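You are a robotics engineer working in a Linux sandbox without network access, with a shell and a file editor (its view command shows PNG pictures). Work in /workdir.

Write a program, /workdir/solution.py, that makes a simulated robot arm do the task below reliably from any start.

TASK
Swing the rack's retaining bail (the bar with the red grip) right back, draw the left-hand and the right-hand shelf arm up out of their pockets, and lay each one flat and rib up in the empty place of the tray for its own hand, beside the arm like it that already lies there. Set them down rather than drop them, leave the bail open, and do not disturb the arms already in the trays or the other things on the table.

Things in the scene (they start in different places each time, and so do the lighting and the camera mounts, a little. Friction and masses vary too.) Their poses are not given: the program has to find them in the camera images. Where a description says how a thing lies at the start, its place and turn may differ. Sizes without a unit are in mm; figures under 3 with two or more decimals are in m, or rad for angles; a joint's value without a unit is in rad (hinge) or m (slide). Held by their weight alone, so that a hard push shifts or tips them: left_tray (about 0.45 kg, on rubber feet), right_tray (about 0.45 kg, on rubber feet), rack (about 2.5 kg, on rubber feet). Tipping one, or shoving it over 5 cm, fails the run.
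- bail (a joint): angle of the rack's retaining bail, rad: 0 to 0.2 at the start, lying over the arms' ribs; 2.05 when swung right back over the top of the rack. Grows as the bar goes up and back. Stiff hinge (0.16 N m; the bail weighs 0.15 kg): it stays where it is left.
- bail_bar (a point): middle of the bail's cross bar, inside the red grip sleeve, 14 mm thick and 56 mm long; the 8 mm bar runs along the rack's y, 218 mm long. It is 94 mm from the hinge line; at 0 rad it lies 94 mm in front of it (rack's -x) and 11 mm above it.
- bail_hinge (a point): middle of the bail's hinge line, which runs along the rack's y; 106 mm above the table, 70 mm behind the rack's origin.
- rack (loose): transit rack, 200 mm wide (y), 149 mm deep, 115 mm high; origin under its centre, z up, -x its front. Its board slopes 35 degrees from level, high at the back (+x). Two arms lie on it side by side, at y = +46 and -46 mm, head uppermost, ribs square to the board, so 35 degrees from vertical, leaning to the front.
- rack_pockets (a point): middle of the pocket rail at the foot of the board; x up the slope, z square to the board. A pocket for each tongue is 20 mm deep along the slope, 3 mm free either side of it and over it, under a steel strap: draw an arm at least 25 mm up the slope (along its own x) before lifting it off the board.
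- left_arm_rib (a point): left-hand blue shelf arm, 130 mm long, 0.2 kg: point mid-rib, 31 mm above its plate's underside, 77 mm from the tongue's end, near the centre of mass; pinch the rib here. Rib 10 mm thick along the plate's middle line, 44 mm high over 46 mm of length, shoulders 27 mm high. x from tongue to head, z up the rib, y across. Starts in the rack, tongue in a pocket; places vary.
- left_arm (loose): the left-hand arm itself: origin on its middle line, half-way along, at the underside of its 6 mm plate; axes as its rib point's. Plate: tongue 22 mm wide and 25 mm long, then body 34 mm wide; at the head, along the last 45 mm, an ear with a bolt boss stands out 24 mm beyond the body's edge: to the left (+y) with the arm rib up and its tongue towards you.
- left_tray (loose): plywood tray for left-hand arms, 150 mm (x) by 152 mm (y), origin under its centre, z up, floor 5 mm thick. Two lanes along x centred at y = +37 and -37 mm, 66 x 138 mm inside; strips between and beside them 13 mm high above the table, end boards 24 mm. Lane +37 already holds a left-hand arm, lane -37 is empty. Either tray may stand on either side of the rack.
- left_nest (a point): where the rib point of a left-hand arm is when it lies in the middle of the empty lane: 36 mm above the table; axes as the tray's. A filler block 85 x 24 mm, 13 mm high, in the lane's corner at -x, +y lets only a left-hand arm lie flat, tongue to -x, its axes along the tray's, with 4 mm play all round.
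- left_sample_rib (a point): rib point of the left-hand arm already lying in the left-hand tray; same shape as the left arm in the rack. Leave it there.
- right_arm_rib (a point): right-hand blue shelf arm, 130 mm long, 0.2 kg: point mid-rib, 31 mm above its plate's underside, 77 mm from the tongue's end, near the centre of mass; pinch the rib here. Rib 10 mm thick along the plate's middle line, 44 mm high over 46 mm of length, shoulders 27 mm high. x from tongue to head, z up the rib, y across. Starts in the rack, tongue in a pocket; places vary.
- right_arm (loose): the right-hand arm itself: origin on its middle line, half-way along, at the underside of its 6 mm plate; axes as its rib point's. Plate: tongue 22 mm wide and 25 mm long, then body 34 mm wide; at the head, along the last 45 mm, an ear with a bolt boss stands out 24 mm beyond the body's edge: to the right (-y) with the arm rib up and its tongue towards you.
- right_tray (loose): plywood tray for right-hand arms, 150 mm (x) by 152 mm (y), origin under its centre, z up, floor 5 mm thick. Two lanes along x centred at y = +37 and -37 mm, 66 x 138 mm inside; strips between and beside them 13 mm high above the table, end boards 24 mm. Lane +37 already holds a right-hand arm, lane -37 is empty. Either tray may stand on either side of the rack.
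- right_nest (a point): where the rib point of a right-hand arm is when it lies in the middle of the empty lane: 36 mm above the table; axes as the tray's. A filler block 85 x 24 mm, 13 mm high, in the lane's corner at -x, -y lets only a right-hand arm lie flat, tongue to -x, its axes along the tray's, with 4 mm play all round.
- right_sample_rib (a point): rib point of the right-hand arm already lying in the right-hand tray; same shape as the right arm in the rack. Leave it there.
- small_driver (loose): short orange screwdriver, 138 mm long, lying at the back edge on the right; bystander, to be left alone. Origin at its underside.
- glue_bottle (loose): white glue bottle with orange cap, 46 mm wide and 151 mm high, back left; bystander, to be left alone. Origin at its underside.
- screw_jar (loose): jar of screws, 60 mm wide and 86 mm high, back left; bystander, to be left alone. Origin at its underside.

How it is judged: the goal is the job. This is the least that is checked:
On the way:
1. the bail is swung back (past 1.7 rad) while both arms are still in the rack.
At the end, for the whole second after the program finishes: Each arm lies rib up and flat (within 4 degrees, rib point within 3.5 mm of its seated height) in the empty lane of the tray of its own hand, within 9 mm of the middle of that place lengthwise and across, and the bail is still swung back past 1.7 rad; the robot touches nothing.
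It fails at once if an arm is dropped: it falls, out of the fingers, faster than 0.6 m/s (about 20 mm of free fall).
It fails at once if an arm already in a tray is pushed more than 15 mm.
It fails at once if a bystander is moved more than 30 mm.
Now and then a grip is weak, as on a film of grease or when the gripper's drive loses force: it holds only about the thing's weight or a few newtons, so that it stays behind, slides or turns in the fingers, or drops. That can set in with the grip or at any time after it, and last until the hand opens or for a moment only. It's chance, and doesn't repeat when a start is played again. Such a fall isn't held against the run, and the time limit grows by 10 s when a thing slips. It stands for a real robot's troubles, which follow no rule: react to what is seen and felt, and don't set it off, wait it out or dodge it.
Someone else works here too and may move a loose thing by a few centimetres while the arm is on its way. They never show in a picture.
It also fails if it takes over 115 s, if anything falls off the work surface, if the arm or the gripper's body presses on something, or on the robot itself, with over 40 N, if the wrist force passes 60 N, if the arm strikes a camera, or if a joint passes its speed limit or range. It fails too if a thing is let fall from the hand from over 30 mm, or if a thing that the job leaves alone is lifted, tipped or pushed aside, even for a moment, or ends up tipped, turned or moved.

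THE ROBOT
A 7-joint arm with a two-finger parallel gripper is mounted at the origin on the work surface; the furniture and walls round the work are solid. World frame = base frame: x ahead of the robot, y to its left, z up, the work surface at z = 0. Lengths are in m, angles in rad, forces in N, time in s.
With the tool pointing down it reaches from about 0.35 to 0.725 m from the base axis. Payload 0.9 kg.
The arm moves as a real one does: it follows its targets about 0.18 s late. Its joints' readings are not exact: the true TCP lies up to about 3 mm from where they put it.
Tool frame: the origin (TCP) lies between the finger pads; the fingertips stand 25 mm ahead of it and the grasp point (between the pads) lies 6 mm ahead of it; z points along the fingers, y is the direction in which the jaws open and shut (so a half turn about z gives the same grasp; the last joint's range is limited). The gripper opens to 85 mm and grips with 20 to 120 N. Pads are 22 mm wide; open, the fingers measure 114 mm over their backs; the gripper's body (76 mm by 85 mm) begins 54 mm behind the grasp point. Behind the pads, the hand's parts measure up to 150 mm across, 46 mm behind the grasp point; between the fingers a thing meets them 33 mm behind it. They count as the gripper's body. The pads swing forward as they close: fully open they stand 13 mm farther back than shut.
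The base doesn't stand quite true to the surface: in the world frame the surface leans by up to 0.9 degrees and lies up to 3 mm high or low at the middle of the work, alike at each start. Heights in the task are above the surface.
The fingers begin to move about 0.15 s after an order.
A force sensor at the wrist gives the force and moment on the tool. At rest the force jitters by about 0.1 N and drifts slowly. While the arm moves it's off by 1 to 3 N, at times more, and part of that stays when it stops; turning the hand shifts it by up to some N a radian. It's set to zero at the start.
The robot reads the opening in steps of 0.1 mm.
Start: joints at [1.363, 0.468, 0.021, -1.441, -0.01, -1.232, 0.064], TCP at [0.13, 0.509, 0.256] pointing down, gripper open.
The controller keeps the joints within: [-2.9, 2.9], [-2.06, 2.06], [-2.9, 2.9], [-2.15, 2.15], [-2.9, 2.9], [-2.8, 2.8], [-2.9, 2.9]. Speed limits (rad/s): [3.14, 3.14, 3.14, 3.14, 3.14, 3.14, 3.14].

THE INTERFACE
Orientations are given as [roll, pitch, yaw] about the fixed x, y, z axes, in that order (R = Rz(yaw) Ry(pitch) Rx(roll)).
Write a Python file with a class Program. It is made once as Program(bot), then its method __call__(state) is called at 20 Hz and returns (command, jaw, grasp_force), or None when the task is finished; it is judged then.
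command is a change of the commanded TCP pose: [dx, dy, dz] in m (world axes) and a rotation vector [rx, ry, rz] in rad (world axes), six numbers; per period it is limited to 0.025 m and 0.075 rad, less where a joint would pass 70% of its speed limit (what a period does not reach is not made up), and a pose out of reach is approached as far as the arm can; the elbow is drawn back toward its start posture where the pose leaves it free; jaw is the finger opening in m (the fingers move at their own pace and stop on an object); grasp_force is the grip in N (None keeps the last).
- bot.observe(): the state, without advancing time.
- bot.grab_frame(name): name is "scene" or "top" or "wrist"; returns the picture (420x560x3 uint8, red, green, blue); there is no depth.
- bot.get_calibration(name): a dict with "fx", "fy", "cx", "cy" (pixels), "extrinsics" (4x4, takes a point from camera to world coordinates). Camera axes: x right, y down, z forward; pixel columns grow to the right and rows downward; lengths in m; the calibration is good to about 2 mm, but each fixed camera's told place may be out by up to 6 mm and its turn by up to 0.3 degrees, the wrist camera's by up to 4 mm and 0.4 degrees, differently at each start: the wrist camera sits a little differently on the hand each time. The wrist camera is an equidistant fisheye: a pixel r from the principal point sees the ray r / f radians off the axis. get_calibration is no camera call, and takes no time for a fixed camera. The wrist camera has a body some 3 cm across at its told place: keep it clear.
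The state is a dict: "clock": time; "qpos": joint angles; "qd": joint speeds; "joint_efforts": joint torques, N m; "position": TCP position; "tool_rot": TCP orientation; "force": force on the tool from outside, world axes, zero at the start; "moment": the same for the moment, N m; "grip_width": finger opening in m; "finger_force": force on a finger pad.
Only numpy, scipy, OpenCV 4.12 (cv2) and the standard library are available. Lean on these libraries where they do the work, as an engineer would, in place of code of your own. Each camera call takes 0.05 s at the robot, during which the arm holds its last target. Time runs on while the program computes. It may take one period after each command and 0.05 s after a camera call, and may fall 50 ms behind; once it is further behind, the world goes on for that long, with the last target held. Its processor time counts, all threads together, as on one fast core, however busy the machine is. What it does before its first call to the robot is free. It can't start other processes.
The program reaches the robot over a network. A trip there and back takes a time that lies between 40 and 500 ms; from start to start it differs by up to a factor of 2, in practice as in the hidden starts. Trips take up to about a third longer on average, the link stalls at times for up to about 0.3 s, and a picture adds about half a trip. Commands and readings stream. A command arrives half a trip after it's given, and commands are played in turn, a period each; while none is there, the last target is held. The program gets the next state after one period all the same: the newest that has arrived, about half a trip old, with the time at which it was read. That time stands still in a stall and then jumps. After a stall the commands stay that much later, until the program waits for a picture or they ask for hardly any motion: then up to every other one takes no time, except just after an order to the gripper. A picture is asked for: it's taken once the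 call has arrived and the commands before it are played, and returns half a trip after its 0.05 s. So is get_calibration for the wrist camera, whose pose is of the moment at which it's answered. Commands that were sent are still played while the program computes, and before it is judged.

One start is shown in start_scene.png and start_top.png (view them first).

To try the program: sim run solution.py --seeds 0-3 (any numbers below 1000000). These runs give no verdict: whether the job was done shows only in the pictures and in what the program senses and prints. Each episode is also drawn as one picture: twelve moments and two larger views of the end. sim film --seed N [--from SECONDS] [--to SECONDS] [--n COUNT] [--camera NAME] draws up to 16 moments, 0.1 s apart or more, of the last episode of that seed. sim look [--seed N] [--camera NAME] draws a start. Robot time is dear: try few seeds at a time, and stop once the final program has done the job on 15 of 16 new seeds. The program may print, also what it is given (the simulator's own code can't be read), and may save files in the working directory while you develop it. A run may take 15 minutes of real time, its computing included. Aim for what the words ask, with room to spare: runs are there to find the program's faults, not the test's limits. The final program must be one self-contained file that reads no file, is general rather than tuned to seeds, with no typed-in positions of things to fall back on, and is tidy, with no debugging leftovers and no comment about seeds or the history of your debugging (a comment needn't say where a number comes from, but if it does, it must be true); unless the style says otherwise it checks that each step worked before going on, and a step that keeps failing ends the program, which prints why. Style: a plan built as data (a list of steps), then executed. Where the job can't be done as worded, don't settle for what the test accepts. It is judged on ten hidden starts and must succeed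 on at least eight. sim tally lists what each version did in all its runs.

View /workdir/start_scene.png

View /workdir/start_top.png

```bash
cd /workdir; ls -la; sim --help; nproc; python3 -V; python3 -c "import numpy, scipy, cv2; print(numpy.__version__, scipy.__version__, cv2.__version__)"; pip list 2>/dev/null
```

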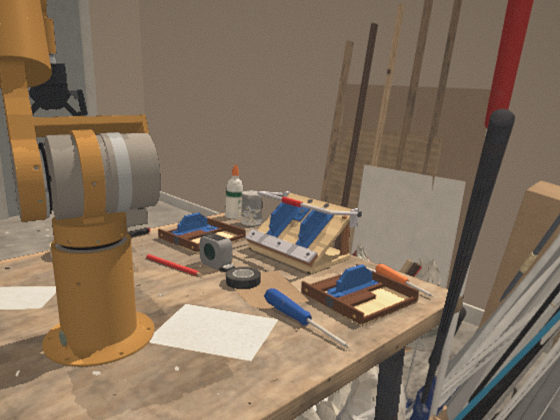

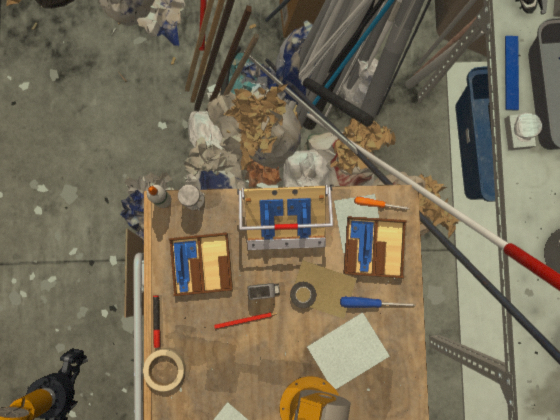

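```text
total 776
drwxr-xr-x  3 agent agent   4096 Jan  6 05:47 .
drwxr-xr-x 23 root  root    4096 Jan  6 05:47 ..
drwxr-xr-x  2 agent agent   4096 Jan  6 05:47 pics
-rw-r--r--  1 agent agent 396018 Jan  1  1970 start_scene.png
-rw-r--r--  1 agent agent 383546 Jan  1  1970 start_top.png
usage: sim [-h] {run,look,film,tally} ...

positional arguments:
  {run,look,film,tally}

options:
  -h, --help            show this help message and exit
4
Python 3.13.15
2.3.5 1.16.1 4.12.0
```

```bash
cd /workdir; for c in run look film tally; do sim $c --help; done; sim tally; ls pics
python3 -c "
import cv2
a=cv2.imread('start_top.png')[170:320,135:435]
cv2.imwrite('/tmp/a.png',cv2.resize(a,None,fx=5,fy=5,interpolation=cv2.INTER_CUBIC))
a=cv2.imread('start_scene.png')[160:340,145:445]
cv2.imwrite('/tmp/b.png',cv2.resize(a,None,fx=5,fy=5,interpolation=cv2.INTER_CUBIC))
"
```

View /tmp/a.png

View /tmp/b.png

```text
usage: sim run [-h] [--seeds SEEDS] [--film] program

positional arguments:
  program

options:
  -h, --help     show this help message and exit
  --seeds SEEDS
  --film
usage: sim look [-h] [--seed SEED] [--camera CAMERA]

options:
  -h, --help       show this help message and exit
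  --seed SEED
  --camera CAMERA
usage: sim film [-h] [--seed SEED] [--from START] [--to STOP] [--n N]
                [--camera CAMERA]

options:
  -h, --help       show this help message and exit
  --seed SEED
  --from START
  --to STOP
  --n N
  --camera CAMERA
usage: sim tally [-h] [program]

positional arguments:
  program

options:
  -h, --help  show this help message and exit
no runs yet
```

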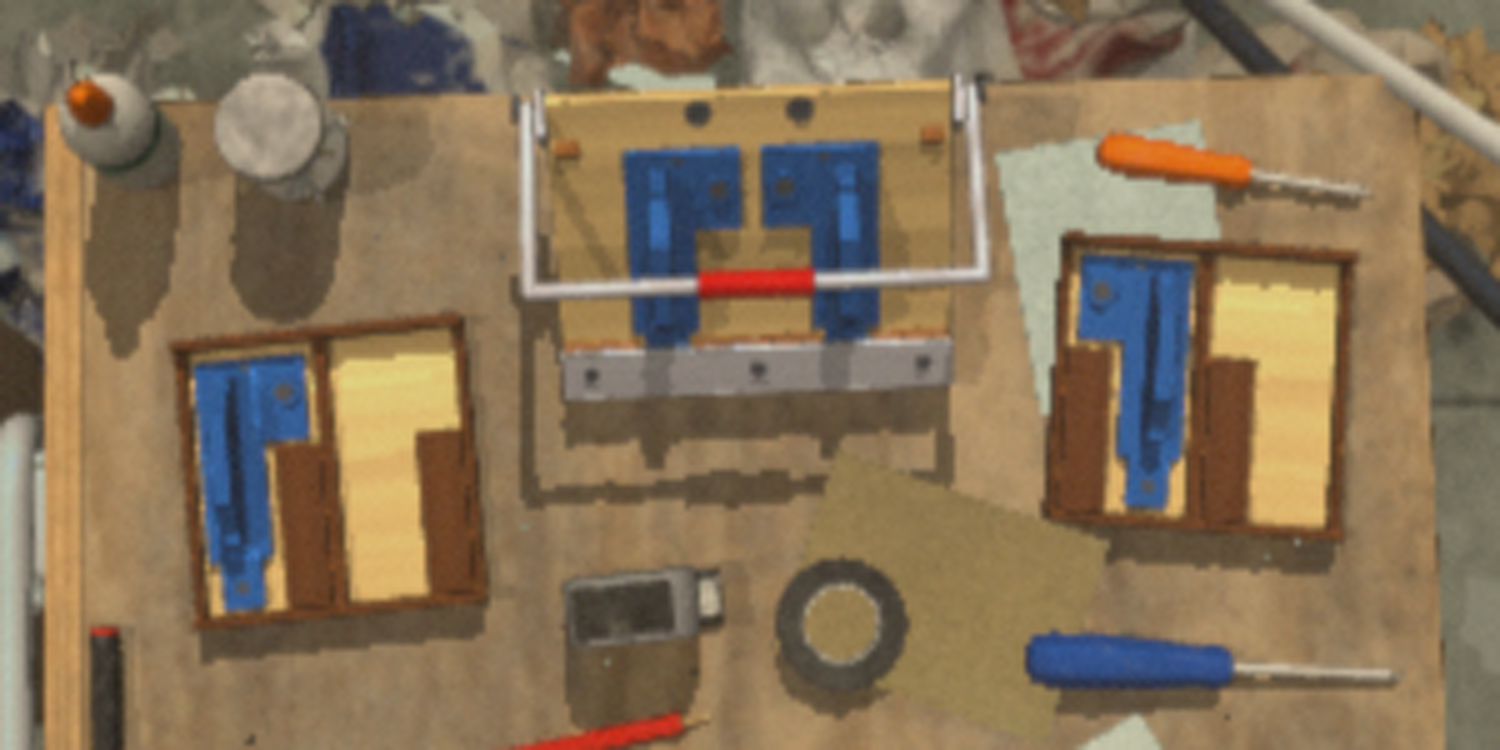

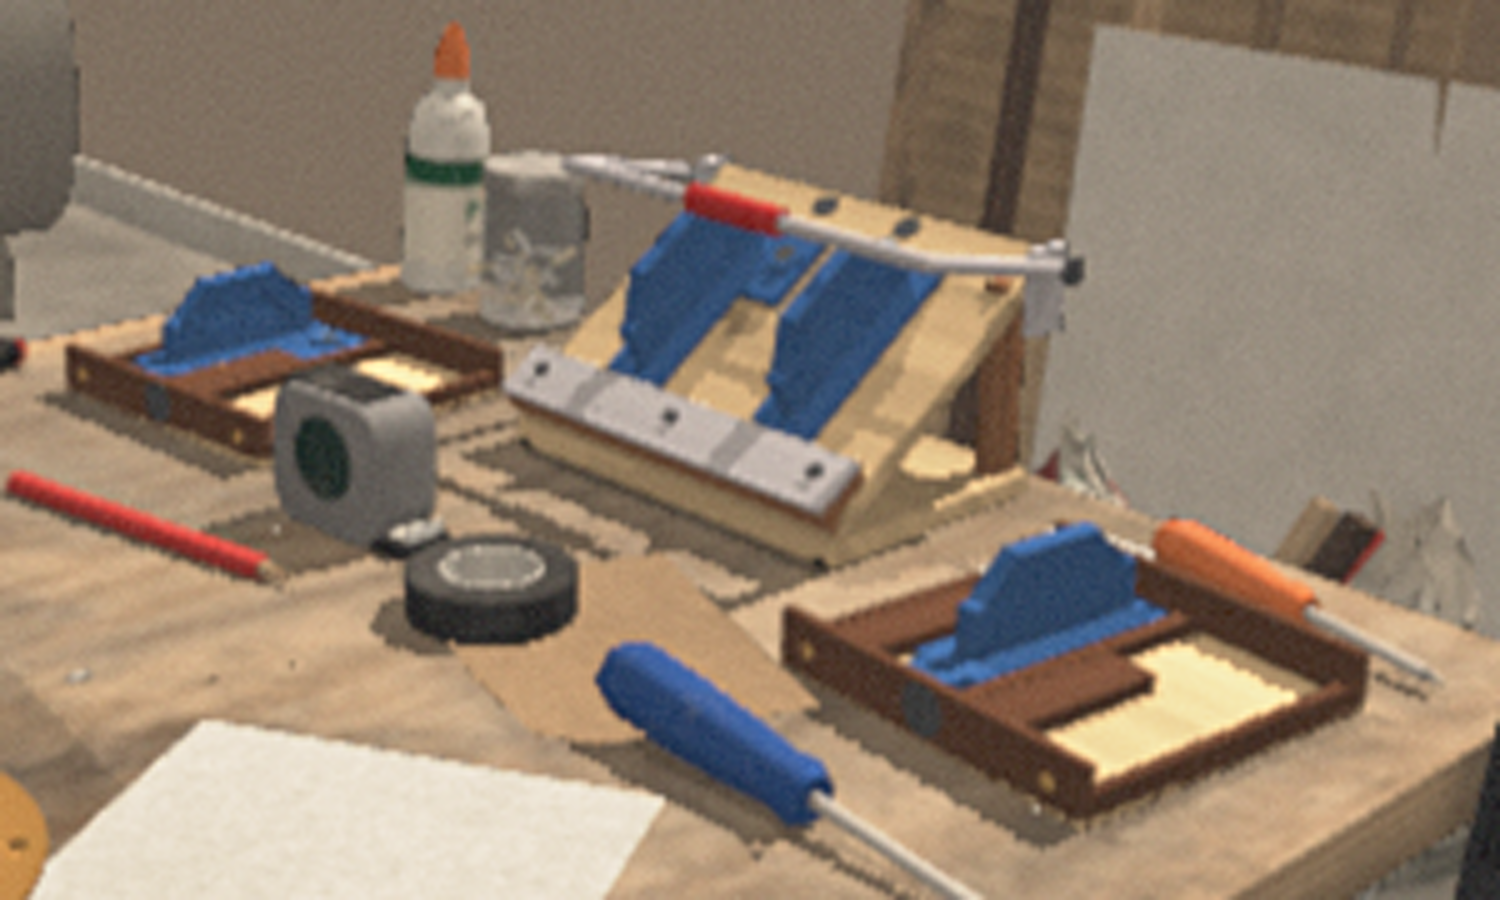

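```bash
cd /workdir; for s in 0 1 2 3 4 5 6 7; do sim look --seed $s --camera top; done; sim look --seed 0 --camera wrist; sim look --seed 1; ls pics; sim tally
```

```text
picture: /workdir/pics/look_1.png
picture: /workdir/pics/look_2.png
picture: /workdir/pics/look_3.png
picture: /workdir/pics/look_4.png
picture: /workdir/pics/look_5.png
picture: /workdir/pics/look_6.png
picture: /workdir/pics/look_7.png
picture: /workdir/pics/look_8.png
picture: /workdir/pics/look_9.png
picture: /workdir/pics/look_10.png
look_1.png
look_10.png
look_2.png
look_3.png
look_4.png
look_5.png
look_6.png
look_7.png
look_8.png
look_9.png
no runs yet
```

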